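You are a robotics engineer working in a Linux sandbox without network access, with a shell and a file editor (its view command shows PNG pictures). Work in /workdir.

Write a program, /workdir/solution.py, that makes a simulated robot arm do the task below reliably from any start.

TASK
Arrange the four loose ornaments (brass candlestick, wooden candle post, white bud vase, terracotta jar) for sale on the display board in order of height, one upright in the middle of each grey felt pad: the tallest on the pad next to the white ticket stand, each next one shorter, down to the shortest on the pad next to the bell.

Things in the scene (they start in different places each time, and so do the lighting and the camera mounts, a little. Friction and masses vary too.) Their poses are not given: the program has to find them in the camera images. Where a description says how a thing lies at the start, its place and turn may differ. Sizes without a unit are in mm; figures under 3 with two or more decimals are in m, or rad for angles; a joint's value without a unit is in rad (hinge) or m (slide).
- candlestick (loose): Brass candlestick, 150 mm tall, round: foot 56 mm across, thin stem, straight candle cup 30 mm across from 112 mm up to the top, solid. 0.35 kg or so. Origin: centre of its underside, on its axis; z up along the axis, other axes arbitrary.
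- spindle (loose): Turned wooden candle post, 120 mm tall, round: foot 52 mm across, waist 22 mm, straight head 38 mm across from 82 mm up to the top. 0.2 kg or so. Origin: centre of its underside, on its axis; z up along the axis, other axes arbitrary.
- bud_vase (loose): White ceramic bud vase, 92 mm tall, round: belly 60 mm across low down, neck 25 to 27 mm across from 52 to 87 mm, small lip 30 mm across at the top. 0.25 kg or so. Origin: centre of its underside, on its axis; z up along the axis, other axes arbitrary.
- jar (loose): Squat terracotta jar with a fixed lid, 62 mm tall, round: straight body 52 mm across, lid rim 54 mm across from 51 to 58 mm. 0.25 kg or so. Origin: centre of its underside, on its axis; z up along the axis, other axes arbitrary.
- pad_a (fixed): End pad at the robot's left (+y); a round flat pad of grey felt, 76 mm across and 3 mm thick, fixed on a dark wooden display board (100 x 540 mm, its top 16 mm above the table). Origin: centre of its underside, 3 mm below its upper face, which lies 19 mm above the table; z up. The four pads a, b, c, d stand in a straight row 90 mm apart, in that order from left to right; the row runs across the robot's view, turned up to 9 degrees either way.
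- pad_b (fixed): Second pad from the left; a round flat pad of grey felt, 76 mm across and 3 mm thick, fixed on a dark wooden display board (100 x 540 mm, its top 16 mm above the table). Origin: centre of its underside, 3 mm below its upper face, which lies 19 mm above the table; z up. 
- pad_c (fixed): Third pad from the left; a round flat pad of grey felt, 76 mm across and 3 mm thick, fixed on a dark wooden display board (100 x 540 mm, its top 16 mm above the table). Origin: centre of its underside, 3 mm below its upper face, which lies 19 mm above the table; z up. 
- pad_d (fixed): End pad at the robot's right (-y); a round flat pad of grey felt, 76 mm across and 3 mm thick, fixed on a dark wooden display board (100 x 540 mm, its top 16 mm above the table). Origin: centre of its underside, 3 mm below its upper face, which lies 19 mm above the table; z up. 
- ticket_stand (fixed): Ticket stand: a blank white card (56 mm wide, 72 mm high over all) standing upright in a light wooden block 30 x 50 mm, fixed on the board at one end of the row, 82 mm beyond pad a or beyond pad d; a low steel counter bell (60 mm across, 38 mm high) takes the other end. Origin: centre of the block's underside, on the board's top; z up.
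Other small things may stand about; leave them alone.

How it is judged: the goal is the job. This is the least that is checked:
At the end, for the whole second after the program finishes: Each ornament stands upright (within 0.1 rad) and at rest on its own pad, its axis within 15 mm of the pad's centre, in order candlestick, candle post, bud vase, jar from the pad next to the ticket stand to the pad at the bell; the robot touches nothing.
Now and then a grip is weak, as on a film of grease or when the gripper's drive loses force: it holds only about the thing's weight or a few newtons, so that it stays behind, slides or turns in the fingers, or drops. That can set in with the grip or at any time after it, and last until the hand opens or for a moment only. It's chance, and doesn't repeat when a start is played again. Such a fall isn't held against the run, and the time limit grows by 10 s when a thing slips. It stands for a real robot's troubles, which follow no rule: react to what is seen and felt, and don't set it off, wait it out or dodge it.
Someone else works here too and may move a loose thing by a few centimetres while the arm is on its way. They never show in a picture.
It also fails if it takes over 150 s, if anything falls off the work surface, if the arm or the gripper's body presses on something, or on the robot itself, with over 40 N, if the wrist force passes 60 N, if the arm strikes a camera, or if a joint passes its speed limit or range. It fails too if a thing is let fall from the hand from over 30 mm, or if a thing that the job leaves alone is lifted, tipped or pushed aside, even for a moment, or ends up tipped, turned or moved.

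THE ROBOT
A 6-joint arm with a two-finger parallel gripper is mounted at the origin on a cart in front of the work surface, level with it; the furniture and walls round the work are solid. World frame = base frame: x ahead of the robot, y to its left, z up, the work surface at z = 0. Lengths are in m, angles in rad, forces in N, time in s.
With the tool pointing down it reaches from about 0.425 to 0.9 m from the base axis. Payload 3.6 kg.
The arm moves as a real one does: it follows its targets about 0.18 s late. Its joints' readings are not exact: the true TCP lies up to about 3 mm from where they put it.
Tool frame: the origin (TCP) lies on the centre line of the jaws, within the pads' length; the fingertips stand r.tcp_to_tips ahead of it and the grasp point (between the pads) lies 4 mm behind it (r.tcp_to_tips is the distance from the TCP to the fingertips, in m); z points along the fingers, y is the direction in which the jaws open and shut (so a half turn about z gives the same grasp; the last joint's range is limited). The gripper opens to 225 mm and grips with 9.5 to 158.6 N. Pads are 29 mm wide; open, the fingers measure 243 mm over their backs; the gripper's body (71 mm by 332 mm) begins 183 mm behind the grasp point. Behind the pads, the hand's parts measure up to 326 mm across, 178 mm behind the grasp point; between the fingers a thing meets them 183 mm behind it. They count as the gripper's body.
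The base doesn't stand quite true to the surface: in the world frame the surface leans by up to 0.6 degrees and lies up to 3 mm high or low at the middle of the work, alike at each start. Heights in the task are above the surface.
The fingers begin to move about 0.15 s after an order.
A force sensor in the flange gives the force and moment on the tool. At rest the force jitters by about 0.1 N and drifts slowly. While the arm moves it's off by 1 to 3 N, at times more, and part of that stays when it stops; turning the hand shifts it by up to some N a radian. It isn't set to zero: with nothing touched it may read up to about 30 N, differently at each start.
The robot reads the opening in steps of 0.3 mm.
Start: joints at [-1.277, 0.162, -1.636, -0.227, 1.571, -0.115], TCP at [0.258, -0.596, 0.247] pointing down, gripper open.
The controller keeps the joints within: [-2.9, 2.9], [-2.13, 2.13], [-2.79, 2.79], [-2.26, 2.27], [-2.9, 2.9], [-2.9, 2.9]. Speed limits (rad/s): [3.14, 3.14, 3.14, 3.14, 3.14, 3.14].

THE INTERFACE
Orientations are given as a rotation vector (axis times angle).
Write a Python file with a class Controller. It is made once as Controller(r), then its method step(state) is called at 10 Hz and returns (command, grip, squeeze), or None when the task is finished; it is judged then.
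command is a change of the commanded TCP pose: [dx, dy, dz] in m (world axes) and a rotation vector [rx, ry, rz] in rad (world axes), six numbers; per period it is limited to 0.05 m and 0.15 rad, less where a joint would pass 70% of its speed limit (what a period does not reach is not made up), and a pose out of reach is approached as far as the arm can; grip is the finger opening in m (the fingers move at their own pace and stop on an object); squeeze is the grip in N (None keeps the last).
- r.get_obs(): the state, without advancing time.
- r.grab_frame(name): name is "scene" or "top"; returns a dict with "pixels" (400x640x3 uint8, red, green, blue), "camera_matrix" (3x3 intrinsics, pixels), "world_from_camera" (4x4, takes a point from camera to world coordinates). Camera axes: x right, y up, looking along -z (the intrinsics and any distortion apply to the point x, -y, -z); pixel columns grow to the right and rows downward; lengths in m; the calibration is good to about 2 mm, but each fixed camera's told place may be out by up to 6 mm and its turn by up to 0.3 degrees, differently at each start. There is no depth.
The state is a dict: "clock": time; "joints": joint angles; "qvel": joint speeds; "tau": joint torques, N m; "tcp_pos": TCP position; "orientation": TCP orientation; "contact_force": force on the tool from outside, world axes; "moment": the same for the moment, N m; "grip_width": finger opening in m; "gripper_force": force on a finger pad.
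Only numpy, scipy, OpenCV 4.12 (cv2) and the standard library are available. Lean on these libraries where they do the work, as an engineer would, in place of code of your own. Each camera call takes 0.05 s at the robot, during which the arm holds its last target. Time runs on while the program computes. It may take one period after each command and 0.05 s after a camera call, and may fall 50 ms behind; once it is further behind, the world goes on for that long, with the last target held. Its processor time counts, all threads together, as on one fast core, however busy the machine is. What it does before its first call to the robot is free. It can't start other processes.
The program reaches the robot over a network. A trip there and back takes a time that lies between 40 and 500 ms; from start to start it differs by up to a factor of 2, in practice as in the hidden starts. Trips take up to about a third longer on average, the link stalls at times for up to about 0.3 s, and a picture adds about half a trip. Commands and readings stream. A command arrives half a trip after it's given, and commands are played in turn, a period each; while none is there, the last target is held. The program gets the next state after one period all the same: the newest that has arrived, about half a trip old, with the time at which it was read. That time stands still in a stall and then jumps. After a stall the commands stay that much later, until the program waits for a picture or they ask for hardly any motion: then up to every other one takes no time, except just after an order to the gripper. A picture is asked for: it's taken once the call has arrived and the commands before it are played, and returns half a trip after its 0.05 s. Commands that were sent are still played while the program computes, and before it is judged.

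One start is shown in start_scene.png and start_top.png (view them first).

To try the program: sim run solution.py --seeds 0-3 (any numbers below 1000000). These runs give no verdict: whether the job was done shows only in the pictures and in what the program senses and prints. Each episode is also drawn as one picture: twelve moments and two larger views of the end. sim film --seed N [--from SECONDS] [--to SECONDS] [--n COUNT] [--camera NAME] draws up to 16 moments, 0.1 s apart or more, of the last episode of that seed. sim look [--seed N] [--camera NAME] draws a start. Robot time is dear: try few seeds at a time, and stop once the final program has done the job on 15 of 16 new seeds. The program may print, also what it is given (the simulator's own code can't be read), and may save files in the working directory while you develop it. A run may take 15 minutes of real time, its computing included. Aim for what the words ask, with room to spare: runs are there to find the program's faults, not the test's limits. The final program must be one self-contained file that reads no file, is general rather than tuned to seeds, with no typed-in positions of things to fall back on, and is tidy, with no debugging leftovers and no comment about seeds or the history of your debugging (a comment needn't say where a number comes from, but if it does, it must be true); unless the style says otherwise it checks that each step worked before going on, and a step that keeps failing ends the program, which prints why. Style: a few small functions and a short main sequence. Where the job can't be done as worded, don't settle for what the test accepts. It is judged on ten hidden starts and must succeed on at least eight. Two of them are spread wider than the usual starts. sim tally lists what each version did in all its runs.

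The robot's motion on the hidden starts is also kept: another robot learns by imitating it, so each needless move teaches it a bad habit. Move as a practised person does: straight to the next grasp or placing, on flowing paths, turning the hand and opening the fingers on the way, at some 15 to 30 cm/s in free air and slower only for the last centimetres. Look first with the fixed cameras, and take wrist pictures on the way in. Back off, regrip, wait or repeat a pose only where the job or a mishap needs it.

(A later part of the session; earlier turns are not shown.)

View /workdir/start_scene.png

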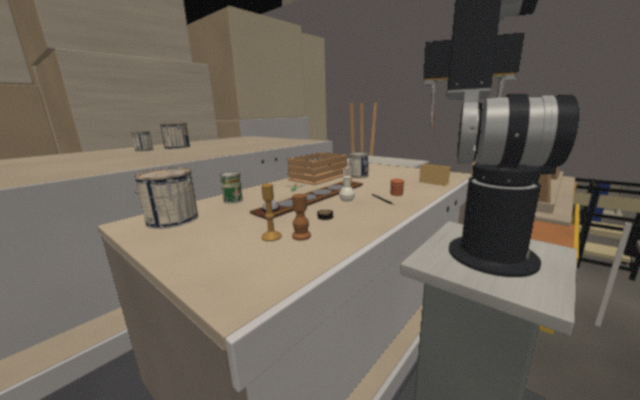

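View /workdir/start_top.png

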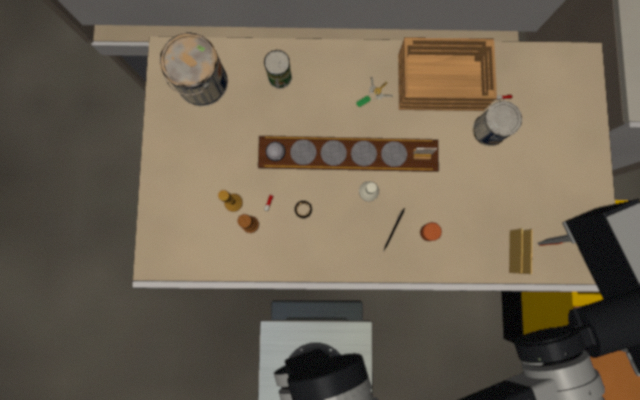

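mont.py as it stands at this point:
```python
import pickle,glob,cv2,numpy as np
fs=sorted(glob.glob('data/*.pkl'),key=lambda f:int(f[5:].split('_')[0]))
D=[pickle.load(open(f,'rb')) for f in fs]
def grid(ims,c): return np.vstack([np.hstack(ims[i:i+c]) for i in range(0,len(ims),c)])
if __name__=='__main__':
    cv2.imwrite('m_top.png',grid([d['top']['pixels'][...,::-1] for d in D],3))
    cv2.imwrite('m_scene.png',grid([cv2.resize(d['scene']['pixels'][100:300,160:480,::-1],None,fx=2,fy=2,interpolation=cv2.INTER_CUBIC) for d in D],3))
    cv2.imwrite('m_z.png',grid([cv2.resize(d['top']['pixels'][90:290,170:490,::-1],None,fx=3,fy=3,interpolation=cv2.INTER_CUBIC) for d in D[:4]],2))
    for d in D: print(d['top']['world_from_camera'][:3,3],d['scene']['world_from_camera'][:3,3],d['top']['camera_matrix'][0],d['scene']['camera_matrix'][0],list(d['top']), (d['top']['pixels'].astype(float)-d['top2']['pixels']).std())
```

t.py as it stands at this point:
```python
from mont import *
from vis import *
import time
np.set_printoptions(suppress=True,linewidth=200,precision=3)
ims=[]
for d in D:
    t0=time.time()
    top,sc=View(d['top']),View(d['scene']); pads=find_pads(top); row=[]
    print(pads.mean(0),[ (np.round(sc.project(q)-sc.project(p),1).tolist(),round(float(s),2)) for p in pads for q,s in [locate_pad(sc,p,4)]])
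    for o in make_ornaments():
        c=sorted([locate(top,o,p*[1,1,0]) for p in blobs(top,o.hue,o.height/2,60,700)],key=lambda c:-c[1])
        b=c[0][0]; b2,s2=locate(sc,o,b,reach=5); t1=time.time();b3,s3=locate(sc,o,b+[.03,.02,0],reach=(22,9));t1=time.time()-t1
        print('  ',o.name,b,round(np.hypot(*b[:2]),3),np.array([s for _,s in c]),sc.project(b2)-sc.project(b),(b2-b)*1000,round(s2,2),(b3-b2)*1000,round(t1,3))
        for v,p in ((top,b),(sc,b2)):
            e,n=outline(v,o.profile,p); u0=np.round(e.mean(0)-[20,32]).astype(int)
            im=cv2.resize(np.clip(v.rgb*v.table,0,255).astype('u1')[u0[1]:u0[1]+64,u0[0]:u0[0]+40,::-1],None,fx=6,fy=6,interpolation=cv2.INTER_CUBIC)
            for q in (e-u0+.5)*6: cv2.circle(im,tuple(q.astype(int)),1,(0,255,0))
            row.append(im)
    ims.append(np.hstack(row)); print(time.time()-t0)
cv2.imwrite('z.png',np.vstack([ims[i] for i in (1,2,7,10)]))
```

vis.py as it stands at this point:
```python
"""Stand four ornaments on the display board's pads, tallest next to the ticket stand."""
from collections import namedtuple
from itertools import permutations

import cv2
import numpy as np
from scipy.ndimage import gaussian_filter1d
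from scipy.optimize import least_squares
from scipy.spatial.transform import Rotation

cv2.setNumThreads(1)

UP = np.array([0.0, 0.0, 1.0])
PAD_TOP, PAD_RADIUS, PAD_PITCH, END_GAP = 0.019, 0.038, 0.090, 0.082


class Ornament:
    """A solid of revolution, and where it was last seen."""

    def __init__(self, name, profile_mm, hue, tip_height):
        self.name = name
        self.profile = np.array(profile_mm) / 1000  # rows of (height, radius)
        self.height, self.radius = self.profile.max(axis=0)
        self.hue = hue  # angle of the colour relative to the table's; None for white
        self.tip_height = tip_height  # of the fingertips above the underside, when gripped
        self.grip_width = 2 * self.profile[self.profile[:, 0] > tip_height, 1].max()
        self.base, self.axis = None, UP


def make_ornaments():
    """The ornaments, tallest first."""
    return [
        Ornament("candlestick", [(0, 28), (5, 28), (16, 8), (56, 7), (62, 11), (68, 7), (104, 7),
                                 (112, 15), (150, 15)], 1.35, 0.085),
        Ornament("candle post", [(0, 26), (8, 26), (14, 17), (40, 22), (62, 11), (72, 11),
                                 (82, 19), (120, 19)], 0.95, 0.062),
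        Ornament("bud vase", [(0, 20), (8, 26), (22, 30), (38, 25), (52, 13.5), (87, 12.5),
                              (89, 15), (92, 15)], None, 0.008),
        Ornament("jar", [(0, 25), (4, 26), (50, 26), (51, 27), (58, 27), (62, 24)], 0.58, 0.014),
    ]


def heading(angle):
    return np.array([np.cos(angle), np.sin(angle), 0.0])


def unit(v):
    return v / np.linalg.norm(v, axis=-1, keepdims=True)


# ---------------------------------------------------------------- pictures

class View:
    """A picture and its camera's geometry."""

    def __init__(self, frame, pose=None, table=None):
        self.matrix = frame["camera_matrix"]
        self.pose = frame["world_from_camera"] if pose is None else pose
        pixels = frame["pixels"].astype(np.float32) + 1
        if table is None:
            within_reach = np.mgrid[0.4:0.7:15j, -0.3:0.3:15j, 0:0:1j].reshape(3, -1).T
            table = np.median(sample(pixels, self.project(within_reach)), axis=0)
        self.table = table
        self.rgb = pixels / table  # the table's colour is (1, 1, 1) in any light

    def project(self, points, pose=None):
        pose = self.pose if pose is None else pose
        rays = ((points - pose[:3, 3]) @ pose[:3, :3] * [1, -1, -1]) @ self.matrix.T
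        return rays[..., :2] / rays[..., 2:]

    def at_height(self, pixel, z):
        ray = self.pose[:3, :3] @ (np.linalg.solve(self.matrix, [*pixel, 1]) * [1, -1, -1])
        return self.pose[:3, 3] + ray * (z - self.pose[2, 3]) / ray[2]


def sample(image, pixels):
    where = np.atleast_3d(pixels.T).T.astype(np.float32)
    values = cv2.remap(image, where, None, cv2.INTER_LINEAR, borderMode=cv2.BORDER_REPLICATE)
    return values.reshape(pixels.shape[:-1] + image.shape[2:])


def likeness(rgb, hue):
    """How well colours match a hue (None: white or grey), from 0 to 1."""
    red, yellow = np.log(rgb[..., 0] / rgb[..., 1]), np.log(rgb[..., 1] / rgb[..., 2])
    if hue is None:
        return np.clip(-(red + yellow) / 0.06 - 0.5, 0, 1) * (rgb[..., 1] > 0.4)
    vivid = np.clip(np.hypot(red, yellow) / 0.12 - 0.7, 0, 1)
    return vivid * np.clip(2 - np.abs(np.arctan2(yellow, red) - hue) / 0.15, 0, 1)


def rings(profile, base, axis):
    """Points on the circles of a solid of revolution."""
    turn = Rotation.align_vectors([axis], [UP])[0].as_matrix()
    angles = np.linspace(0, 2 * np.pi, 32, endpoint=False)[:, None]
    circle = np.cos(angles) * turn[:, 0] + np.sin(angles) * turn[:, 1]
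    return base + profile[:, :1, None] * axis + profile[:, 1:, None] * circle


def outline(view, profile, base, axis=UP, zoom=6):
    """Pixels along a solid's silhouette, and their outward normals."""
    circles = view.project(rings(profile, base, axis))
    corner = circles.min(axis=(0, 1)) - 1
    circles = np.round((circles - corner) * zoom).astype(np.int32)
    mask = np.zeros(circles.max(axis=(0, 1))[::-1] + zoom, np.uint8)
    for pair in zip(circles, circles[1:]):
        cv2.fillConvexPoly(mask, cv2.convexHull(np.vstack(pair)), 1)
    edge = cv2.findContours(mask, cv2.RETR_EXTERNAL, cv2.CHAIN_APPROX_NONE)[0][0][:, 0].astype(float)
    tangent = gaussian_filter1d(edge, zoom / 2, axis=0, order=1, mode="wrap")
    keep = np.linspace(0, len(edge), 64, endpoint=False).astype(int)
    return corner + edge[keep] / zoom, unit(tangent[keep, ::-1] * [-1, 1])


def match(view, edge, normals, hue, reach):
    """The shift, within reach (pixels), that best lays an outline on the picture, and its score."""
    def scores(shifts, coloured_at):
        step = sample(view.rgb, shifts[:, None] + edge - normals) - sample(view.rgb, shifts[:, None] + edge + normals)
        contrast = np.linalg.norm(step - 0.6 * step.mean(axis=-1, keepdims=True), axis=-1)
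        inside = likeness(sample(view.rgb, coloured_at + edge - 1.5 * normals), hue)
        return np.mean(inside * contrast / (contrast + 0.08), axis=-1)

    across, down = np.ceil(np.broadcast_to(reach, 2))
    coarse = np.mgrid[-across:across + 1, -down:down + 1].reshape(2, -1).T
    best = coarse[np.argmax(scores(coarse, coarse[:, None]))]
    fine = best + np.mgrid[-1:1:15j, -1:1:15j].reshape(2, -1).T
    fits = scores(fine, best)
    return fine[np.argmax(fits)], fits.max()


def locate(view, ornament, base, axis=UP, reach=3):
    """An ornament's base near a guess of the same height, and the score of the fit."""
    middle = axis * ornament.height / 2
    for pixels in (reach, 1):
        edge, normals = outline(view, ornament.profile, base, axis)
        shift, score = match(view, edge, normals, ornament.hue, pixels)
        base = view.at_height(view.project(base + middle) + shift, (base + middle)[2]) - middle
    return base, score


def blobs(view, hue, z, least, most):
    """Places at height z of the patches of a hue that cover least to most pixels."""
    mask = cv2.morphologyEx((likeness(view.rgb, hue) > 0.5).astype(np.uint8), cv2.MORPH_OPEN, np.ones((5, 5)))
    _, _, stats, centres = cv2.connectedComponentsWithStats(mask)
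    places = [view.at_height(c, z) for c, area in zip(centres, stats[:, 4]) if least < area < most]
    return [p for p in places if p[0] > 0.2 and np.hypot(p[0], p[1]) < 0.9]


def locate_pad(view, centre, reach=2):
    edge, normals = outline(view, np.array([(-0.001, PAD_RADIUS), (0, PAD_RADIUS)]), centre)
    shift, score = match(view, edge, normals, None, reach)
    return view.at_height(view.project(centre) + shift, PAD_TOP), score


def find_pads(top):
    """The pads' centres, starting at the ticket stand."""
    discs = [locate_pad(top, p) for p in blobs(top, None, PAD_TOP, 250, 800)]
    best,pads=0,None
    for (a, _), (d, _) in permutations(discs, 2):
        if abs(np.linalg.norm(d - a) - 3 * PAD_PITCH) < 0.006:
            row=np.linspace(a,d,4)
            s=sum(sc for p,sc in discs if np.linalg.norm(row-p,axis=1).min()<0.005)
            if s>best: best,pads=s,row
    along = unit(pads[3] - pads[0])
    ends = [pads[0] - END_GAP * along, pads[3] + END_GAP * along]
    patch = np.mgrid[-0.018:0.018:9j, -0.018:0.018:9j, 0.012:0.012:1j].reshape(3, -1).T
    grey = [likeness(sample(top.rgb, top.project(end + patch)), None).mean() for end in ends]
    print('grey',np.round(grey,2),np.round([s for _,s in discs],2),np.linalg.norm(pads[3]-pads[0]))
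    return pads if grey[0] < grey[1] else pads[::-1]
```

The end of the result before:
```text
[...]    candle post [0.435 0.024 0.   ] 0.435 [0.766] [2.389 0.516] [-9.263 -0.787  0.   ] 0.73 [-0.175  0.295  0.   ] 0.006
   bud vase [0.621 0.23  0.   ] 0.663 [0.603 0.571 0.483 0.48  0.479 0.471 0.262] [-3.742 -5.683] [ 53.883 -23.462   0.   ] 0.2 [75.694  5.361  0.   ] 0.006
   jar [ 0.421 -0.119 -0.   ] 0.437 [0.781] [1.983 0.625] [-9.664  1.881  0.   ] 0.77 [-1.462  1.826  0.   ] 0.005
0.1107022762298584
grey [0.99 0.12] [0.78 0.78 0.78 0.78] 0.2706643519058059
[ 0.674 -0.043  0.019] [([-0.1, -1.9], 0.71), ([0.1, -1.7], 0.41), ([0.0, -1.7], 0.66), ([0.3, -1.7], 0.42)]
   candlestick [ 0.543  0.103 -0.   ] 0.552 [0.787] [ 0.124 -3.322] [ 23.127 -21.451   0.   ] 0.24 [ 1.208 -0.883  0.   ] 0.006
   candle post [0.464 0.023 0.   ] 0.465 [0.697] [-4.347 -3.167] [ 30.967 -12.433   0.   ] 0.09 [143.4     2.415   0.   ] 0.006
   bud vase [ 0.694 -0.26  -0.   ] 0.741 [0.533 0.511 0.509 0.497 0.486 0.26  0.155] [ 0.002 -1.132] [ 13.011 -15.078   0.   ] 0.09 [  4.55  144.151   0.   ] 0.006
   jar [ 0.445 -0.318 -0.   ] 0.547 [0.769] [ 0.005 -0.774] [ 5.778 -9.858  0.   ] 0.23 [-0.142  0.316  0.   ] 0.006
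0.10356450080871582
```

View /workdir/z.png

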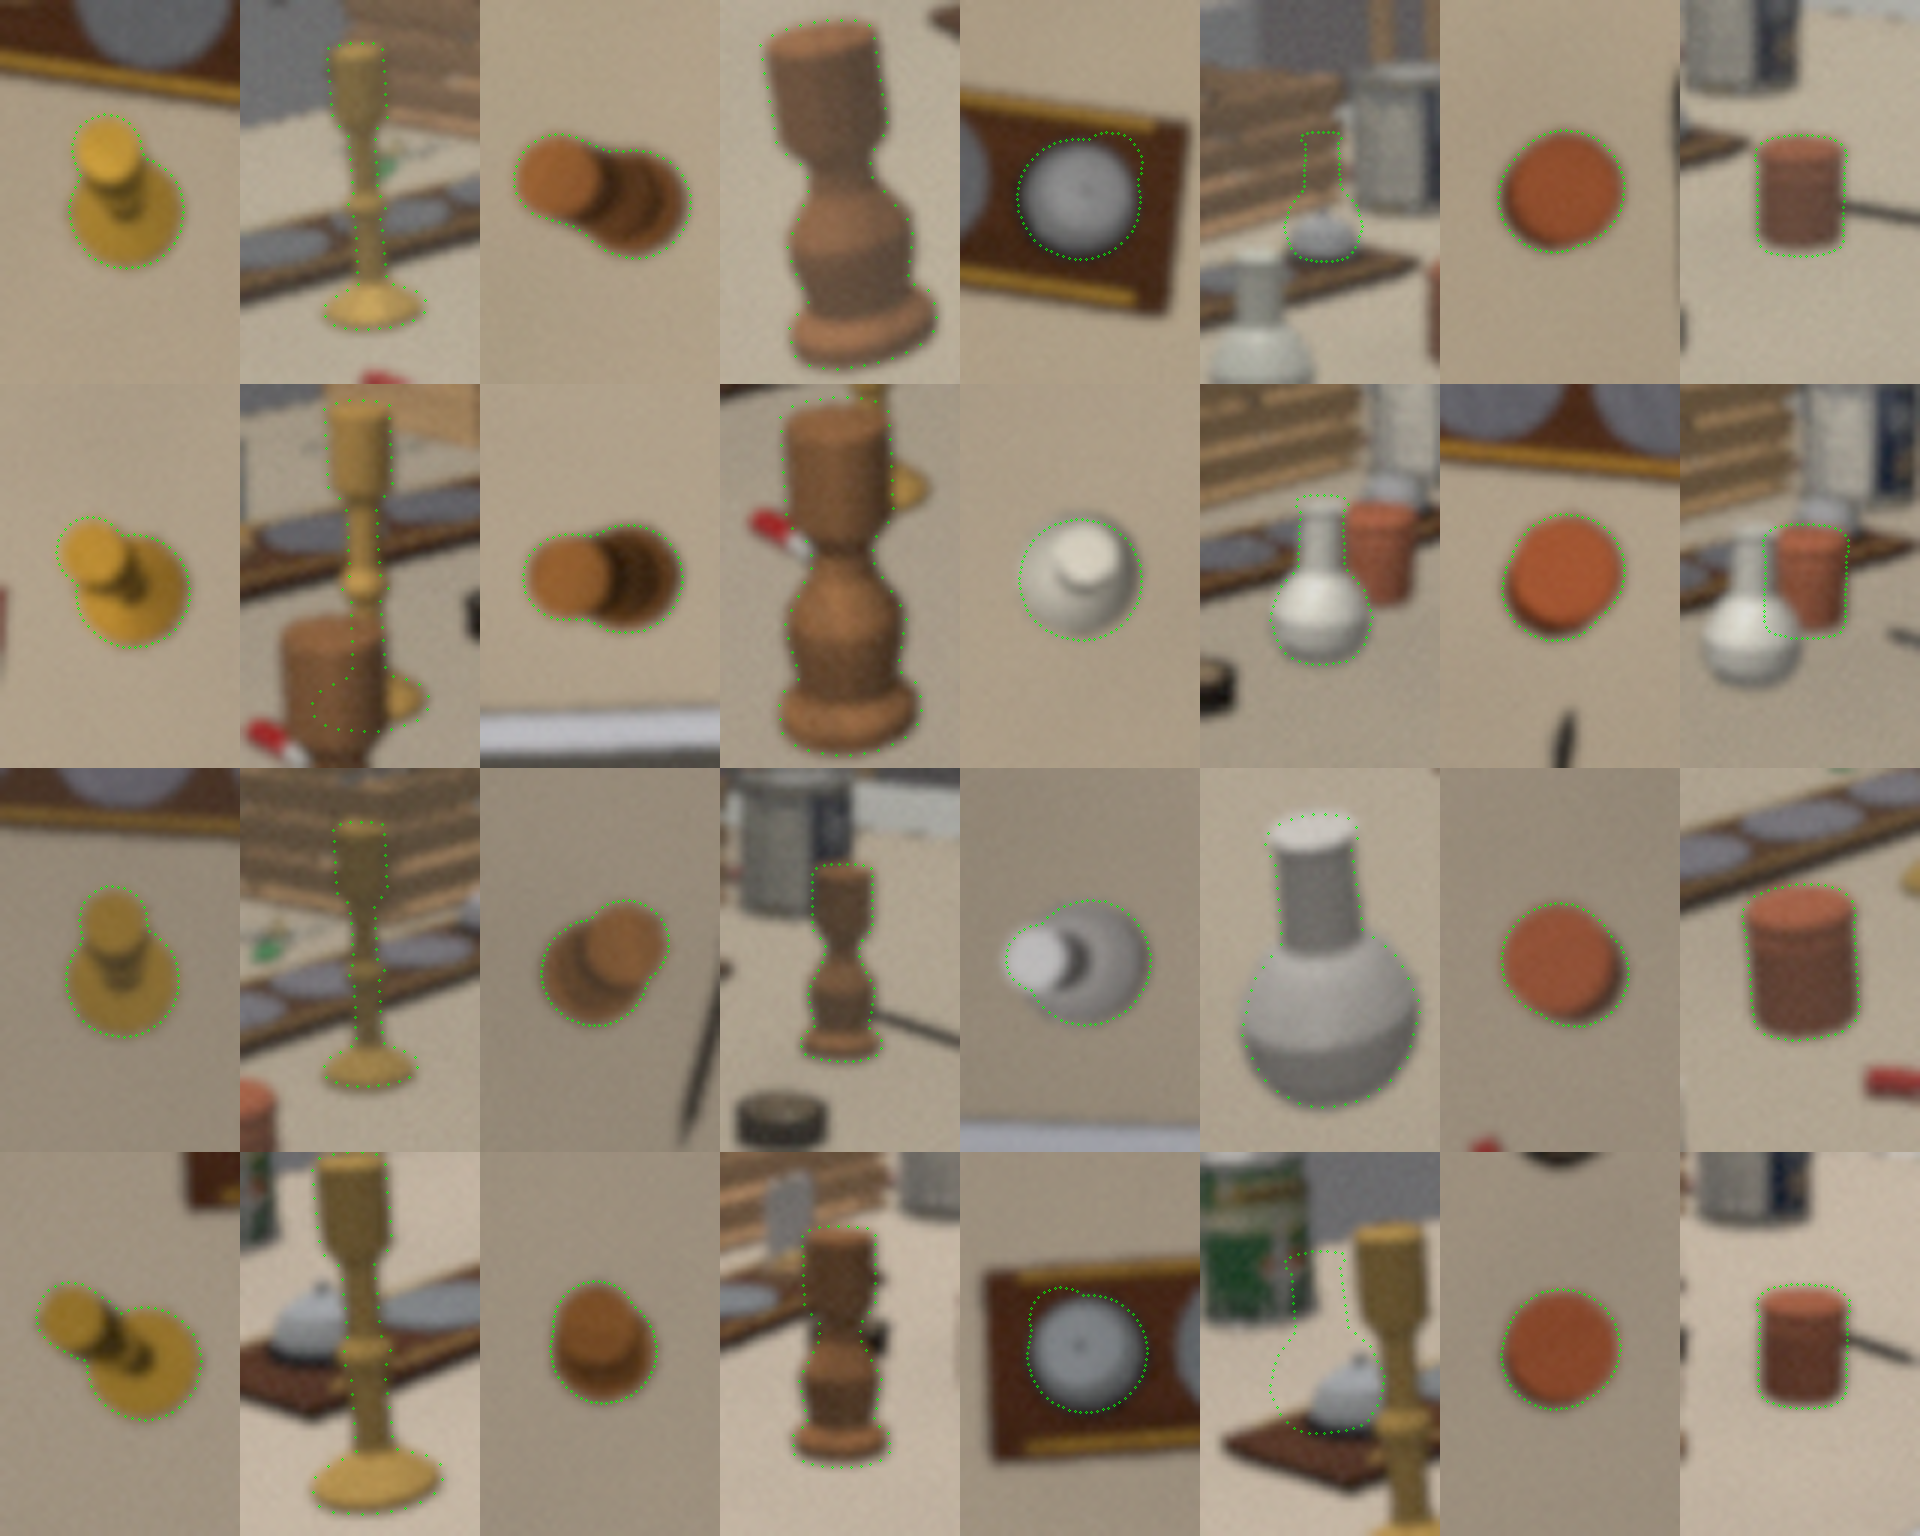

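```bash
cd /workdir; python3 - <<'E'
s=open('vis.py').read()
a=s.index('def match(');b=s.index('def locate(')
s=s[:a]+'''def edge_evidence(view, pixels, normals, hue):
    """The colour step across outline pixels, and how far each looks like the rim of a thing."""
    step = sample(view.rgb, pixels - normals) - sample(view.rgb, pixels + normals)
    contrast = np.linalg.norm(step - 0.6 * step.mean(axis=-1, keepdims=True), axis=-1)
    inside = likeness(sample(view.rgb, pixels - 1.5 * normals), hue)
    return contrast, inside * contrast / (contrast + 0.08)


def match(view, edge, normals, hue, reach):
    """The shift, within reach (pixels), that best lays an outline on the picture, and its score."""
    across, down = np.ceil(np.broadcast_to(reach, 2))
    shifts = np.mgrid[-across:across + 1, -down:down + 1].reshape(2, -1).T
    rough = shifts[np.argmax(edge_evidence(view, shifts[:, None] + edge, normals, hue)[1].sum(axis=1))]
    offsets = np.linspace(-2.5, 2.5, 41)
    contrast, evidence = edge_evidence(view, rough + edge + offsets[:, None, None] * normals, normals, hue)
    peaks = gaussian_filter1d(contrast, 3, axis=0).argmax(axis=0)
    weights = evidence[peaks, np.arange(len(edge))]
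    fit = least_squares(lambda s: weights * (normals @ s - offsets[peaks]), [0, 0], loss="cauchy", f_scale=0.15)
    miss = normals @ fit.x - offsets[peaks]
    return rough + fit.x, np.mean(weights * np.exp(-miss ** 2))


'''+s[b:]
s+='''

def board_distance(pads, point):
    """How far a point lies outside the board's rectangle."""
    along = unit(pads[3] - pads[0])
    offset = point - pads.mean(axis=0)
    return max(abs(offset @ along) - 0.27, abs(offset @ np.cross(UP, along)) - 0.05)
'''
open('vis.py','w').write(s)
E
cat > t2.py <<'E'
from mont import *
from vis import *
np.set_printoptions(suppress=True,linewidth=220,precision=2)
for d in D:
    top,sc=View(d['top']),View(d['scene']); pads=find_pads(top); out=[[],[]]
    for o in make_ornaments():
        b=max([locate(top,o,p*[1,1,0]) for p in blobs(top,o.hue,o.height/2,60,700) if board_distance(pads,p)>0],key=lambda c:c[1])[0]
        for k,v in enumerate((top,sc)):
            p=locate(v,o,b,reach=4)[0]; e,n=outline(v,o.profile,p); c=sample(v.rgb,e-1.5*n)*[1.1,1,.87]
            a,y=c[:,0]-c[:,1],c[:,1]-c[:,2]
            out[k]+= [np.percentile(np.arctan2(y,a),[15,50,85]),np.percentile(np.hypot(a,y)/c.mean(1),[15])] if o.hue else [np.percentile((a+y)/c.mean(1),[15,50,85])]
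    print('T',*out[0]);print('S',*out[1])
E
python3 t2.py | grep -v grey | sort -s -k1,1
```

```text
S [1.02 1.04 1.07] [0.46] [0.68 0.73 0.78] [0.34] [0.12 0.13 0.15] [0.46 0.5  0.56] [0.42]
S [0.99 1.01 1.03] [0.42] [0.6  0.63 0.67] [0.32] [0.12 0.13 0.14] [0.43 0.49 0.65] [0.24]
S [0.68 0.95 0.99] [0.47] [0.64 0.67 0.71] [0.36] [0.11 0.12 0.13] [0.38 0.46 0.85] [0.09]
S [0.89 0.92 0.95] [0.4] [0.56 0.6  0.63] [0.38] [0.11 0.12 0.13] [0.4  0.46 0.7 ] [0.24]
S [0.65 0.97 1.01] [0.41] [0.61 0.64 0.68] [0.36] [0.12 0.13 0.14] [0.37 0.46 0.56] [0.2]
S [1.09 1.11 1.13] [0.4] [0.62 0.66 0.7 ] [0.29] [0.02 0.04 0.05] [0.39 0.43 0.72] [0.35]
S [0.98 1.01 1.04] [0.51] [0.63 0.66 0.71] [0.37] [0.01 0.26 0.54] [0.43 0.46 0.53] [0.35]
S [0.99 1.03 1.05] [0.41] [0.66 0.7  0.74] [0.33] [0.1  0.11 0.13] [0.38 0.41 0.47] [0.4]
S [1.06 1.09 1.11] [0.48] [0.66 0.71 0.75] [0.4] [0.07 0.07 0.08] [0.39 0.43 0.53] [0.3]
S [0.98 1.   1.02] [0.42] [0.6  0.64 0.68] [0.32] [0.1  0.11 0.12] [0.41 0.46 0.56] [0.31]
S [1.1  1.12 1.14] [0.51] [0.77 0.79 0.84] [0.48] [0.18 0.21 0.3 ] [0.53 0.57 0.67] [0.42]
S [0.87 0.91 0.96] [0.39] [0.57 0.67 0.9 ] [0.17] [0.01 0.27 0.54] [0.42 0.46 0.57] [0.29]
T [1.01 1.05 1.07] [0.46] [0.68 0.7  0.73] [0.39] [0.09 0.11 0.13] [0.44 0.46 0.5 ] [0.45]
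T [1.06 1.1  1.11] [0.51] [0.64 0.66 0.69] [0.4] [0.09 0.09 0.1 ] [0.44 0.45 0.48] [0.48]
T [0.98 1.03 1.04] [0.48] [0.68 0.71 0.74] [0.38] [0.11 0.12 0.14] [0.42 0.44 0.53] [0.34]
T [0.89 0.92 0.95] [0.42] [0.57 0.59 0.62] [0.41] [0.12 0.13 0.15] [0.4  0.43 0.62] [0.29]
T [1.04 1.07 1.1 ] [0.52] [0.65 0.67 0.69] [0.41] [0.09 0.1  0.1 ] [0.38 0.4  0.44] [0.47]
T [1.07 1.11 1.13] [0.5] [0.65 0.67 0.7 ] [0.38] [0.03 0.09 0.12] [0.42 0.44 0.47] [0.5]
T [1.06 1.09 1.1 ] [0.55] [0.67 0.69 0.72] [0.43] [-0.14  0.23  0.24] [0.45 0.47 0.53] [0.4]
T [1.04 1.07 1.1 ] [0.45] [0.69 0.71 0.74] [0.39] [0.04 0.09 0.11] [0.4  0.42 0.6 ] [0.28]
T [1.02 1.07 1.09] [0.47] [0.66 0.69 0.72] [0.39] [0.11 0.12 0.14] [0.4  0.44 0.49] [0.44]
T [1.03 1.05 1.06] [0.44] [0.63 0.66 0.68] [0.44] [0.07 0.08 0.09] [0.41 0.44 0.46] [0.49]
T [1.04 1.08 1.11] [0.49] [0.69 0.71 0.73] [0.4] [0.04 0.12 0.13] [0.41 0.43 0.47] [0.49]
T [0.99 1.05 1.08] [0.49] [0.63 0.66 0.69] [0.39] [-0.09  0.23  0.24] [0.45 0.47 0.49] [0.52]
```

```bash
cd /workdir; cat > z.py <<'E'
from mont import *
from vis import *
np.set_printoptions(suppress=True,linewidth=220,precision=2)
uv=[(262,187),(974,207),(1630,196),(221,637),(988,629),(1701,571),(280,1020),(818,1046),(1534,1047),(241,1445),(1098,1419),(1513,1456)]
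A=[];B=[];C=[]
for d,(u,v) in zip(D,uv):
    u%=640;v%=400;t=View(d['top']);c=t.rgb[v-20:v+20,u-20:u+20]
    l=np.log(c[...,0]/c[...,2]);print(np.percentile(l[14:26,14:26],[10,50,90]),np.percentile(c[14:26,14:26,1],[10,50,90]),l[:4].mean(),l[:4].std())
    z=lambda x:cv2.resize(np.clip(x,0,255).astype('u1'),None,fx=4,fy=4,interpolation=0)
    A.append(z((c*t.table)[...,::-1]));B.append(z(np.dstack([128-l*500]*3)))
cv2.imwrite('z.png',np.vstack([np.hstack(A),np.hstack(B)]))
E
python3 z.py
```

View /workdir/z.png

```text
[-0.16 -0.15 -0.14] [0.75 0.87 1.35] 0.012961877 0.030111272
[-0.17 -0.16 -0.16] [0.87 1.08 1.29] -0.00042778457 0.0070105135
[-0.13 -0.13 -0.12] [0.88 1.17 1.31] -0.00029292237 0.0061529707
[-0.13 -0.12 -0.11] [0.79 0.97 1.22] 0.0037188348 0.006340899
[-0.21 -0.19 -0.16] [1.03 1.21 1.37] 0.0002425542 0.0070483005
[-0.21 -0.16 -0.15] [0.75 1.06 1.37] -0.001149452 0.0070898905
[-0.21 -0.17 -0.06] [1.06 1.22 1.37] 2.0845571e-05 0.0058989176
[-0.2  -0.17 -0.16] [0.68 0.95 1.24] -0.0014362313 0.0077420305
[-0.14 -0.13 -0.12] [0.68 0.98 1.3 ] -0.0045470065 0.007160225
[-0.22 -0.18 -0.17] [0.97 1.1  1.37] -0.0009919277 0.005432357
[-0.2  -0.14 -0.12] [0.74 1.09 1.37] 0.0015897239 0.007378621
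[-0.21 -0.09  0.02] [0.88 1.08 1.37] 0.00093418284 0.005697719
```

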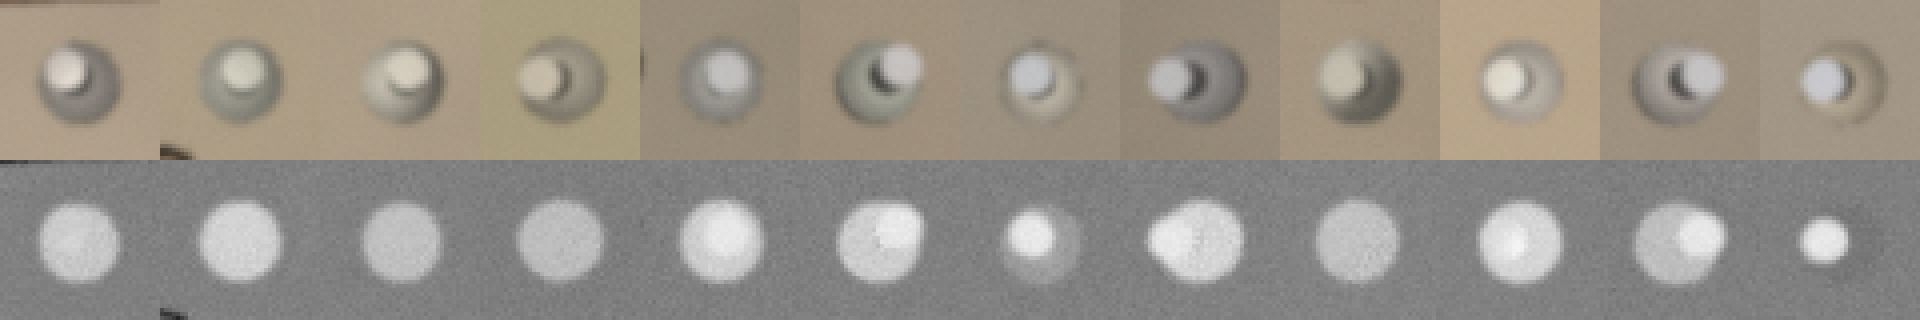

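```bash
cd /workdir; cat > solution.py <<'E'
"""Stand four ornaments on the display board's pads, tallest next to the ticket stand."""
from itertools import permutations

import cv2
import numpy as np
from scipy.ndimage import gaussian_filter1d
from scipy.optimize import least_squares
from scipy.spatial.transform import Rotation

cv2.setNumThreads(1)

UP = np.array([0.0, 0.0, 1.0])
FLAT = np.array([1.0, 1.0, 0.0])
PAD_TOP, PAD_RADIUS, PAD_PITCH, END_GAP = 0.019, 0.038, 0.090, 0.082
PERIOD = 0.1
SPEED, ACCELERATION, TURN_SPEED = 0.28, 0.7, 1.0
SQUEEZE = 18.0


class Failure(Exception):
    """The job cannot go on."""


def heading(angle):
    return np.array([np.cos(angle), np.sin(angle), 0.0])


def unit(v):
    return v / np.linalg.norm(v, axis=-1, keepdims=True)


def apart(a, b):
    """Horizontal distance."""
    return np.linalg.norm((a - b)[..., :2], axis=-1)


# ---------------------------------------------------------------- colours
# Each gives a likeness from 0 to 1 for colours scaled so that the table is (1, 1, 1).

def hue_and_saturation(rgb):
    red, green, blue = np.moveaxis(rgb * np.float32([1.1, 1.0, 0.87]), -1, 0)  # the table is beige
    return np.arctan2(green - blue, red - green), 3 * np.hypot(green - blue, red - green) / (red + green + blue)


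def tinted(wanted):
    def likeness(rgb):
        hue, saturation = hue_and_saturation(rgb)
        return np.clip((saturation - 0.2) / 0.08, 0, 1) * np.clip(2 - np.abs(hue - wanted) / 0.12, 0, 1)
    return likeness


def white(rgb):
    pale = np.clip((0.32 - hue_and_saturation(rgb)[1]) / 0.08, 0, 1) * (rgb[..., 1] > 0.35)
    return pale * np.clip(np.abs(rgb - 1).max(axis=-1) / 0.06 - 0.3, 0, 1)


def grey(rgb):
    return np.clip((rgb[..., 2] / rgb[..., 0] - 1.03) / 0.06, 0, 1) * (rgb[..., 1] > 0.35)


# ---------------------------------------------------------------- the things

class Ornament:
    """A solid of revolution, and where it was last seen."""

    def __init__(self, name, colour, tip_height, profile_mm):
        self.name, self.colour = name, colour
        self.tip_height = tip_height  # of the fingertips above the underside, when gripped
        self.profile = np.array(profile_mm) / 1000  # rows of (height, radius)
        self.height, self.radius = self.profile.max(axis=0)
        self.grip_width = 2 * self.profile[self.profile[:, 0] > tip_height, 1].max()
        self.base, self.axis, self.pad = None, UP, None


def make_ornaments():
    """The ornaments, tallest first."""
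    return [
        Ornament("candlestick", tinted(1.03), 0.080,
                 [(0, 28), (5, 28), (16, 8), (56, 7), (62, 11), (68, 7), (104, 7), (112, 15), (150, 15)]),
        Ornament("candle post", tinted(0.68), 0.062,
                 [(0, 26), (8, 26), (14, 18), (40, 22), (62, 11), (72, 11), (82, 19), (120, 19)]),
        Ornament("bud vase", white, 0.059,
                 [(0, 20), (8, 26), (22, 30), (38, 25), (52, 13.5), (87, 12.5), (89, 15), (92, 15)]),
        Ornament("jar", tinted(0.46), 0.020,
                 [(0, 25), (4, 26), (50, 26), (51, 27), (58, 27), (62, 24)]),
    ]


# ---------------------------------------------------------------- pictures

class View:
    """A picture and its camera's geometry; a later picture takes over the first one's adjustments."""

    def __init__(self, frame, first=None):
        self.matrix = frame["camera_matrix"]
        self.pose = first.pose if first else frame["world_from_camera"]
        pixels = frame["pixels"].astype(np.float32) + 1
        surface = np.mgrid[0.4:0.7:15j, -0.3:0.3:15j, 0:0:1j].reshape(3, -1).T
        self.table = first.table if first else np.median(sample(pixels, self.project(surface)), axis=0)
        self.rgb = pixels / self.table

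    def project(self, points, pose=None):
        pose = self.pose if pose is None else pose
        rays = ((points - pose[:3, 3]) @ pose[:3, :3] * [1, -1, -1]) @ self.matrix.T
        return rays[..., :2] / rays[..., 2:]

    def at_height(self, pixels, z):
        rays = (np.insert(pixels, 2, 1, axis=-1) @ np.linalg.inv(self.matrix).T * [1, -1, -1]) @ self.pose[:3, :3].T
        return self.pose[:3, 3] + rays * (z - self.pose[2, 3]) / rays[..., 2:]


def sample(image, pixels):
    where = pixels.reshape(-1, pixels.shape[-2], 2).astype(np.float32)
    values = cv2.remap(image, where, None, cv2.INTER_LINEAR, borderMode=cv2.BORDER_REPLICATE)
    return values.reshape(pixels.shape[:-1] + (3,))


def outline(view, profile, base, axis=UP, zoom=6):
    """Pixels along the silhouette of a solid of revolution, and their outward normals."""
    turn = Rotation.align_vectors([axis], [UP])[0].as_matrix()
    angles = np.linspace(0, 2 * np.pi, 32, endpoint=False)[:, None]
    circle = np.cos(angles) * turn[:, 0] + np.sin(angles) * turn[:, 1]
    rings = view.project(base + profile[:, :1, None] * axis + profile[:, 1:, None] * circle)
    corner = rings.min(axis=(0, 1)) - 1
    rings = np.round((rings - corner) * zoom).astype(np.int32)
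    mask = np.zeros(rings.max(axis=(0, 1))[::-1] + zoom, np.uint8)
    for pair in zip(rings, rings[1:]):
        cv2.fillConvexPoly(mask, cv2.convexHull(np.vstack(pair)), 1)
    edge = cv2.findContours(mask, cv2.RETR_EXTERNAL, cv2.CHAIN_APPROX_NONE)[0][0][:, 0].astype(float)
    tangent = gaussian_filter1d(edge, zoom / 2, axis=0, order=1, mode="wrap")
    keep = np.linspace(0, len(edge), 64, endpoint=False).astype(int)
    return corner + edge[keep] / zoom, unit(tangent[keep, ::-1] * [-1, 1])


def edge_evidence(view, pixels, normals, colour):
    """The colour step across outline pixels, and how much each looks like the rim of a thing of that colour."""
    step = sample(view.rgb, pixels - normals) - sample(view.rgb, pixels + normals)
    contrast = np.linalg.norm(step - 0.6 * step.mean(axis=-1, keepdims=True), axis=-1)
    return contrast, colour(sample(view.rgb, pixels - 1.5 * normals)) * contrast / (contrast + 0.06)


def match(view, edge, normals, colour, reach):
    """The shift, within reach (pixels), that best lays an outline on the picture, and its score."""
    across, down = np.ceil(np.broadcast_to(reach, 2))
    shifts = np.mgrid[-across:across + 1, -down:down + 1].reshape(2, -1).T
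    rough = shifts[np.argmax(edge_evidence(view, shifts[:, None] + edge, normals, colour)[1].sum(axis=1))]
    offsets = np.linspace(-2.5, 2.5, 41)
    contrast, evidence = edge_evidence(view, rough + edge + offsets[:, None, None] * normals, normals, colour)
    peaks = gaussian_filter1d(contrast, 3, axis=0).argmax(axis=0)
    weights = evidence[peaks, np.arange(len(edge))]
    fine = least_squares(lambda s: weights * (normals @ s - offsets[peaks]), [0, 0],
                         loss="cauchy", f_scale=0.15, xtol=0.01).x
    return rough + fine, np.mean(weights * np.exp(-(normals @ fine - offsets[peaks]) ** 2))


def locate(view, ornament, base, axis=UP, reach=3):
    """An ornament's base near a guess of the right height, and the score of the fit."""
    middle = axis * ornament.height / 2
    for pixels in (reach, 1):
        shift, score = match(view, *outline(view, ornament.profile, base, axis), ornament.colour, pixels)
        base = view.at_height(view.project(base + middle) + shift, (base + middle)[2]) - middle
    return base, score


def locate_disc(view, centre, radius, colour, reach=2):
    """A level disc's centre near a guess of the right height, and the score of the fit."""
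    shift, score = match(view, *outline(view, np.array([(-0.001, radius), (0, radius)]), centre), colour, reach)
    return view.at_height(view.project(centre) + shift, centre[2]), score


def blobs(top, colour, z, least, most):
    """Places within reach, at height z, of the patches of a colour that cover least to most pixels."""
    mask = cv2.morphologyEx((colour(top.rgb) > 0.5).astype(np.uint8), cv2.MORPH_OPEN, np.ones((5, 5)))
    _, _, stats, centres = cv2.connectedComponentsWithStats(mask)
    places = top.at_height(centres[(stats[:, 4] > least) & (stats[:, 4] < most)], z)
    return [p for p in places if p[0] > 0.15 and np.hypot(p[0], p[1]) < 0.9]


def find_pads(top):
    """The pads' centres, starting at the ticket stand."""
    discs = [locate_disc(top, p, PAD_RADIUS, grey) for p in blobs(top, grey, PAD_TOP, 250, 800)]
    rows = [np.linspace(a, d, 4) for (a, _), (d, _) in permutations(discs, 2)
            if abs(apart(a, d) - 3 * PAD_PITCH) < 0.006]
    if not rows:
        raise Failure("the row of pads is not in view")
    pads = max(rows, key=lambda row: sum(score for p, score in discs if apart(row, p).min() < 0.005))
    patch = np.mgrid[-0.018:0.018:9j, -0.018:0.018:9j, 0.012:0.012:1j].reshape(3, -1).T
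    wood = [tinted(0.9)(sample(top.rgb, top.project(end + patch))).mean() for end in row_ends(pads)]
    return pads if wood[0] > wood[1] else pads[::-1]


def row_ends(pads):
    """Where the ticket stand and the bell are."""
    along = unit(pads[3] - pads[0])
    return pads[0] - END_GAP * along, pads[3] + END_GAP * along


def off_board(pads, points):
    """How far points lie outside the board's rectangle."""
    along = unit(pads[3] - pads[0])
    offset = points - pads.mean(axis=0)
    return np.maximum(abs(offset @ along) - 0.27, abs(offset @ np.cross(UP, along)) - 0.05)


def find_standing(top, ornament, pads):
    """Where an ornament stands on the table: both its silhouette and its flat top have to fit."""
    fits = []
    for place in blobs(top, grey if ornament.colour is white else ornament.colour, ornament.height / 2, 50, 800):
        if off_board(pads, place) > 0:
            base, score = locate(top, ornament, place * FLAT, reach=8)
            cap = locate_disc(top, base + ornament.height * UP, ornament.profile[-1, 1], ornament.colour, 0)[1]
            fits.append((score * cap, base))
    score, base = max(fits, key=lambda fit: fit[0], default=(0, None))
    if score < 0.06:
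        raise Failure(f"the {ornament.name} is not in view")
    return base


def reconcile(top, scene, points, seen, scores):
    """Correct both cameras, as little as their tolerances suggest, so that they agree on the points.

    points and seen are the same places as the top and the scene camera put them; returns them corrected.
    """
    in_top, in_scene = top.project(points), scene.project(seen)

    def corrected(view, error):
        pose = view.pose.copy()
        pose[:3, :3] = Rotation.from_rotvec(0.002 * error[:3]).as_matrix() @ pose[:3, :3]
        pose[:3, 3] += 0.003 * error[3:]
        return pose

    def residuals(x):
        moved = points + np.c_[x[15:].reshape(-1, 2) / 1000, 0.002 * x[12] + 0.004 * (points - points.mean(axis=0))[:, :2] @ x[13:15]]
        top_miss = (top.project(moved, corrected(top, x[:6])) - in_top) / 0.25
        scene_miss = (scene.project(moved, corrected(scene, x[6:12])) - in_scene) * scores[:, None] ** 2 / 0.12
        return np.r_[x[:15], top_miss.ravel(), np.arcsinh(scene_miss.ravel())]

    x = least_squares(residuals, np.zeros(15 + 2 * len(points)), ftol=1e-3).x
    top.pose, scene.pose = corrected(top, x[:6]), corrected(scene, x[6:12])
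    reconcile.dbg = x, residuals(x)
    return points + np.c_[x[15:].reshape(-1, 2) / 1000, np.zeros(len(points))]
E
cat > t.py <<'E'
from mont import *
from solution import *
import time
np.set_printoptions(suppress=True,linewidth=200,precision=2)
P=[]
for d in D:
    t0=time.time()
    top,sc=View(d['top']),View(d['scene']); pads=find_pads(top); O=make_ornaments()
    patch = np.mgrid[-0.018:0.018:9j, -0.018:0.018:9j, 0.012:0.012:1j].reshape(3, -1).T
    wood = [tinted(0.9)(sample(top.rgb, top.project(end + patch))).mean() for end in row_ends(pads)]
    B=[find_standing(top,o,pads) for o in O]
    ids=[np.sort([s*locate_disc(top,b+o.height*UP,o.profile[-1,1],o.colour,0)[1] for p in blobs(top,grey if o.colour is white else o.colour,o.height/2,50,800) if off_board(pads,p)>0 for b,s in [locate(top,o,p*FLAT,reach=8)]])[::-1][:2] for o in O]
    F=[locate_disc(sc,p,PAD_RADIUS,grey,4) for p in pads]+[locate(sc,o,b,reach=5) for o,b in zip(O,B)]
    up=np.outer([0]*4+[o.height/2 for o in O],UP)
    S=np.array([f[1] for f in F]); t1=time.time()
    reconcile(top,sc,np.r_[pads,B]+up,np.array([f[0] for f in F])+up,S); x,r=reconcile.dbg
    print(np.array(wood),*ids,S,x[12:15],'%.2f'%(time.time()-t1));print('     ',(np.sinh(r[-16:]).reshape(-1,2)*.12/S[:,None]**2).ravel())
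    im=d['top']['pixels'].astype(float)
    g=np.clip((im[...,1]-im[...,0])[70:125,340:390]-10,0,None)
    m=cv2.moments(g); P.append(top.at_height(np.array((340+m['m10']/m['m00'],70+m['m01']/m['m00'])),0))
P=np.array(P);print(np.round((P-P.mean(0))*1000,1).T,P.std(0)*1000)
E
python3 t.py
```

```text
[0.39 0.  ] [0.32 0.01] [0.39 0.01] [0.3  0.11] [0.29] [0.29 0.42 0.46 0.64 0.68 0.75 0.48 0.59] [0.23 0.01 0.33] 0.02
      [-0.37 -0.5  -0.08 -0.53 -0.57 -0.59 -0.64 -0.73 -0.92 -0.88 -0.49 -0.64 -0.06 -0.75 -0.63 -0.32]
[0.33 0.  ] [0.39 0.01] [0.36 0.01] [0.25 0.07] [0.27] [0.6  0.23 0.53 0.5  0.61 0.72 0.42 0.63] [ 0.34 -0.61  1.  ] 0.01
      [ 0.73 -0.36  1.27 -0.5   0.67 -0.33  1.08 -0.45  1.22  0.23  1.63 -0.27  0.65 -0.33  1.21  0.05]
[0.48 0.  ] [0.32 0.01] [0.35] [0.22 0.04] [0.28] [0.47 0.58 0.49 0.2  0.43 0.66 0.53 0.36] [-0.44 -0.71  0.92] 0.01
      [ 0.24  1.31  0.35  1.25  0.65  0.98  4.41  0.85 -0.78  1.56  0.58  2.    0.24  1.53  0.13  0.51]
[0.53 0.  ] [0.28 0.01] [0.3 0. ] [0.31 0.04] [0.28] [0.59 0.36 0.52 0.56 0.57 0.67 0.58 0.54] [ 0.34 -0.09  0.64] 0.01
      [ 0.03 -0.12  0.33 -0.28 -0.05 -0.37 -0.09 -0.49 -1.04  0.19  0.58 -0.06  0.17 -0.46 -0.07 -0.23]
[0.47 0.  ] [0.29 0.01] [0.28 0.02] [0.15 0.05] [0.27] [0.54 0.28 0.59 0.6  0.33 0.67 0.51 0.58] [ 0.55 -0.17  0.25] 0.01
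      [-0.12 -1.03 -0.58 -1.12 -0.05 -1.01 -0.28 -1.01 -0.68 -1.05 -0.27 -1.24 -0.63 -1.29 -0.09 -0.83]
[0.38 0.  ] [0.32 0.01] [0.31 0.01] [0.34 0.1 ] [0.25] [0.69 0.64 0.55 0.39 0.59 0.66 0.41 0.7 ] [ 0.2  -0.52  1.02] 0.01
      [ 0.46 -0.15  0.37 -0.25  0.5  -0.31 -0.35 -0.18  0.39 -0.04  0.3  -0.22  0.06 -0.16  0.46  0.34]
[0.43 0.  ] [0.35 0.  ] [0.34] [0.06 0.05] [0.27] [0.41 0.49 0.54 0.64 0.68 0.77 0.51 0.61] [ 0.59 -0.3   0.2 ] 0.01
      [-0.48 -0.93 -0.62 -1.05 -0.57 -0.92 -0.26 -0.96 -0.91 -1.01 -0.63 -0.87 -2.51 -1.53 -0.55 -0.37]
[0.48 0.  ] [0.32 0.02] [0.35] [0.42 0.09] [0.3] [0.6  0.55 0.37 0.61 0.49 0.74 0.49 0.72] [0.53 0.41 0.54] 0.02
      [-0.7  -1.03 -0.68 -1.08 -0.94 -1.08 -0.67 -1.2  -0.72 -1.29 -0.64 -1.18 -0.66 -2.07 -1.03 -0.52]
[0.38 0.  ] [0.28] [0.31 0.03] [0.36 0.06] [0.27] [0.61 0.33 0.62 0.61 0.63 0.7  0.56 0.55] [ 0.45 -0.92  0.73] 0.01
      [-0.43 -0.93 -0.39 -0.78 -0.18 -0.79 -0.65 -0.63 -0.42 -0.53 -0.89 -0.3  -0.66 -0.61 -0.8  -0.54]
[0.41 0.  ] [0.3] [0.39] [0.22 0.12] [0.28] [0.38 0.57 0.59 0.62 0.57 0.73 0.41 0.66] [0.46 0.13 0.81] 0.01
      [ 0.15 -0.64  0.06 -0.62  0.3  -0.61  0.39 -0.55 -0.2  -0.35  0.2  -0.65  0.39 -1.23  0.59 -0.31]
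[0.39 0.  ] [0.37 0.01] [0.25] [0.34 0.01] [0.28] [0.53 0.47 0.58 0.61 0.7  0.54 0.55 0.6 ] [ 0.17 -0.52  1.06] 0.01
      [ 0.44  0.04  1.01 -0.03  0.8   0.05  0.63  0.06  0.93  0.26  0.88  0.22  0.7  -0.14  0.48  0.39]
[0.47 0.  ] [0.32 0.03] [0.29] [0.25 0.02] [0.26] [0.65 0.34 0.49 0.38 0.46 0.67 0.48 0.74] [ 0.58  0.59 -0.15] 0.01
      [-0.04 -1.19 -0.06 -1.24  0.12 -1.36  0.04 -1.3   0.29 -1.14 -0.3  -1.54  0.51 -2.14  0.09 -1.27]
[[ 2.3 -0.   4.5 -3.9 -5.3 -1.4  1.7  4.3 -6.4 -0.7  3.9  1.2]
 [-1.9 -3.7  0.4  5.7  3.   0.1 -1.3  1.9  1.2 -0.2 -1.  -4.1]
 [ 0.   0.   0.   0.   0.   0.   0.   0.   0.  -0.   0.   0. ]] [3.52 2.64 0.  ]
```

```bash
cd /workdir; python3 - <<'E'
s=open('solution.py').read()
a=s.index('def find_standing(');b=s.index('def reconcile(')
s=s[:a]+'''def fit_standing(top, ornament, base, reach=8):
    """Like locate, from above: both the silhouette and the flat top have to fit."""
    lid = ornament.profile[-1] - [(0.001, 0), (0, 0)]
    for pixels in (reach, 1):
        parts = [outline(top, profile, base) for profile in (ornament.profile, lid)]
        shift, score = match(top, *np.concatenate(parts, axis=1), ornament.colour, pixels)
        base = top.at_height(top.project(base) + shift, base[2])
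    return base, score


def find_standing(top, ornament, pads):
    """Where an ornament stands on the table."""
    places = blobs(top, grey if ornament.colour is white else ornament.colour, ornament.height / 2, 50, 800)
    fits = [fit_standing(top, ornament, place * FLAT) for place in places if off_board(pads, place) > 0]
    base, score = max(fits, key=lambda fit: fit[1], default=(None, 0))
    if score < 0.25:
        raise Failure(f"the {ornament.name} is not in view")
    return base


'''+s[b:]
s=s.replace(", ftol=1e-3).x",', method="lm").x')
open('solution.py','w').write(s)
s=open('t.py').read()
a=s.index('    ids=');b=s.index('    F=')
s=s[:a]+"    ids=[np.sort([fit_standing(top,o,p*FLAT)[1] for p in blobs(top,grey if o.colour is white else o.colour,o.height/2,50,800) if off_board(pads,p)>0])[::-1][:2] for o in O]\n"+s[b:]
open('t.py','w').write(s)
E
python3 t.py
```

```text
[0.39 0.  ] [0.58 0.07] [0.62 0.1 ] [0.55 0.33] [0.54] [0.29 0.42 0.46 0.64 0.68 0.75 0.49 0.61] [ 0.2   0.12 -0.11] 0.03
      [-0.64 -0.57 -0.36 -0.57 -0.85 -0.61 -0.83 -0.72 -0.56 -0.85 -0.51 -0.6  -0.47 -0.73 -1.01 -0.24]
[0.33 0.  ] [0.63 0.18] [0.61 0.16] [0.52 0.3 ] [0.53] [0.6  0.23 0.53 0.5  0.6  0.72 0.41 0.63] [ 0.33 -0.52  1.25] 0.02
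      [ 0.88 -0.34  1.44 -0.45  0.86 -0.26  1.28 -0.37  1.3   0.34  1.66 -0.26  0.99 -0.31  1.17 -0.02]
[0.48 0.  ] [0.58 0.13] [0.6] [0.48 0.24] [0.5] [0.47 0.58 0.49 0.2  0.43 0.66 0.53 0.35] [-0.45 -0.74  0.93] 0.01
      [0.14 1.32 0.26 1.26 0.54 0.98 4.3  0.84 0.74 1.46 0.46 2.02 0.17 1.53 0.13 0.61]
[0.53 0.  ] [0.58 0.18] [0.56 0.1 ] [0.55 0.18] [0.54] [0.59 0.36 0.52 0.56 0.56 0.67 0.57 0.55] [ 0.32 -0.05  0.49] 0.02
      [-0.26  0.   -0.04 -0.17 -0.43 -0.28 -0.49 -0.41  0.12  0.06  0.02  0.02 -0.21 -0.36 -0.01 -0.15]
[0.47 0.  ] [0.52 0.12] [0.51 0.1 ] [0.43 0.19] [0.51] [0.54 0.28 0.59 0.6  0.33 0.67 0.51 0.58] [ 0.64 -0.57  0.44] 0.02
      [-0.02 -1.14 -0.46 -1.23  0.07 -1.12 -0.19 -1.13 -0.18 -1.24 -0.32 -1.26 -0.34 -1.56 -0.2  -0.83]
[0.38 0.  ] [0.53 0.13] [0.54 0.14] [0.56 0.33] [0.49] [0.69 0.64 0.55 0.39 0.6  0.66 0.41 0.7 ] [ 0.23 -0.55  0.91] 0.02
      [ 0.35 -0.1   0.21 -0.2   0.29 -0.26 -0.61 -0.13  0.36  0.06  0.31 -0.1  -0.17 -0.15  0.52  0.28]
[0.43 0.  ] [0.6  0.28] [0.59] [0.31 0.17] [0.53] [0.41 0.49 0.54 0.64 0.68 0.77 0.51 0.61] [ 0.58 -0.24  0.18] 0.02
      [-0.52 -0.92 -0.7  -1.05 -0.67 -0.92 -0.4  -0.98 -0.66 -1.01 -0.49 -0.87 -1.53 -1.41 -0.79 -0.26]
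[0.48 0.  ] [0.56 0.15] [0.59] [0.63 0.31] [0.55] [0.6  0.55 0.37 0.61 0.5  0.74 0.47 0.72] [0.63 0.04 0.63] 0.02
      [-0.81 -1.12 -0.84 -1.14 -1.15 -1.11 -0.88 -1.2  -0.75 -1.34 -0.71 -1.1  -1.01 -2.11 -1.01 -0.9 ]
[0.38 0.  ] [0.49] [0.57 0.25] [0.57 0.23] [0.53] [0.61 0.33 0.62 0.61 0.64 0.69 0.56 0.57] [ 0.41 -0.85  0.41] 0.02
      [-0.72 -0.9  -0.71 -0.73 -0.46 -0.71 -0.84 -0.54 -0.75 -0.48 -0.5  -0.42 -1.43 -0.54 -0.58 -0.42]
[0.41 0.  ] [0.53] [0.6] [0.46 0.36] [0.53] [0.38 0.57 0.59 0.62 0.57 0.73 0.41 0.67] [0.42 0.27 0.7 ] 0.02
      [ 0.21 -0.64  0.08 -0.62  0.3  -0.61  0.36 -0.54  0.89 -0.36  0.37 -0.61  0.84 -1.23  0.1  -0.41]
[0.39 0.  ] [0.62 0.22] [0.48] [0.57 0.14] [0.53] [0.53 0.47 0.58 0.61 0.7  0.53 0.55 0.6 ] [ 0.15 -0.39  1.22] 0.02
      [ 0.59  0.03  1.14 -0.05  0.89  0.02  0.68  0.03  0.99  0.24  0.32  0.08  0.92 -0.11  0.41  0.25]
[0.47 0.  ] [0.55 0.17] [0.49] [0.48 0.17] [0.52] [0.65 0.34 0.49 0.38 0.45 0.67 0.46 0.67] [ 0.56  0.58 -0.34] 0.02
      [-0.14 -1.   -0.26 -1.06 -0.12 -1.2  -0.27 -1.15 -0.18 -1.14 -0.27 -1.47  0.23 -1.91  0.02 -1.07]
[[ 3.3 -1.2  4.  -3.4 -6.2 -0.8  1.5  5.1 -5.8 -1.   2.4  2. ]
 [-2.1 -3.3  0.5  5.4  3.2 -0.2 -0.9  1.3  1.1  0.3 -0.1 -5.1]
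 [ 0.   0.   0.   0.   0.   0.   0.   0.   0.   0.   0.   0. ]] [3.56 2.65 0.  ]
```

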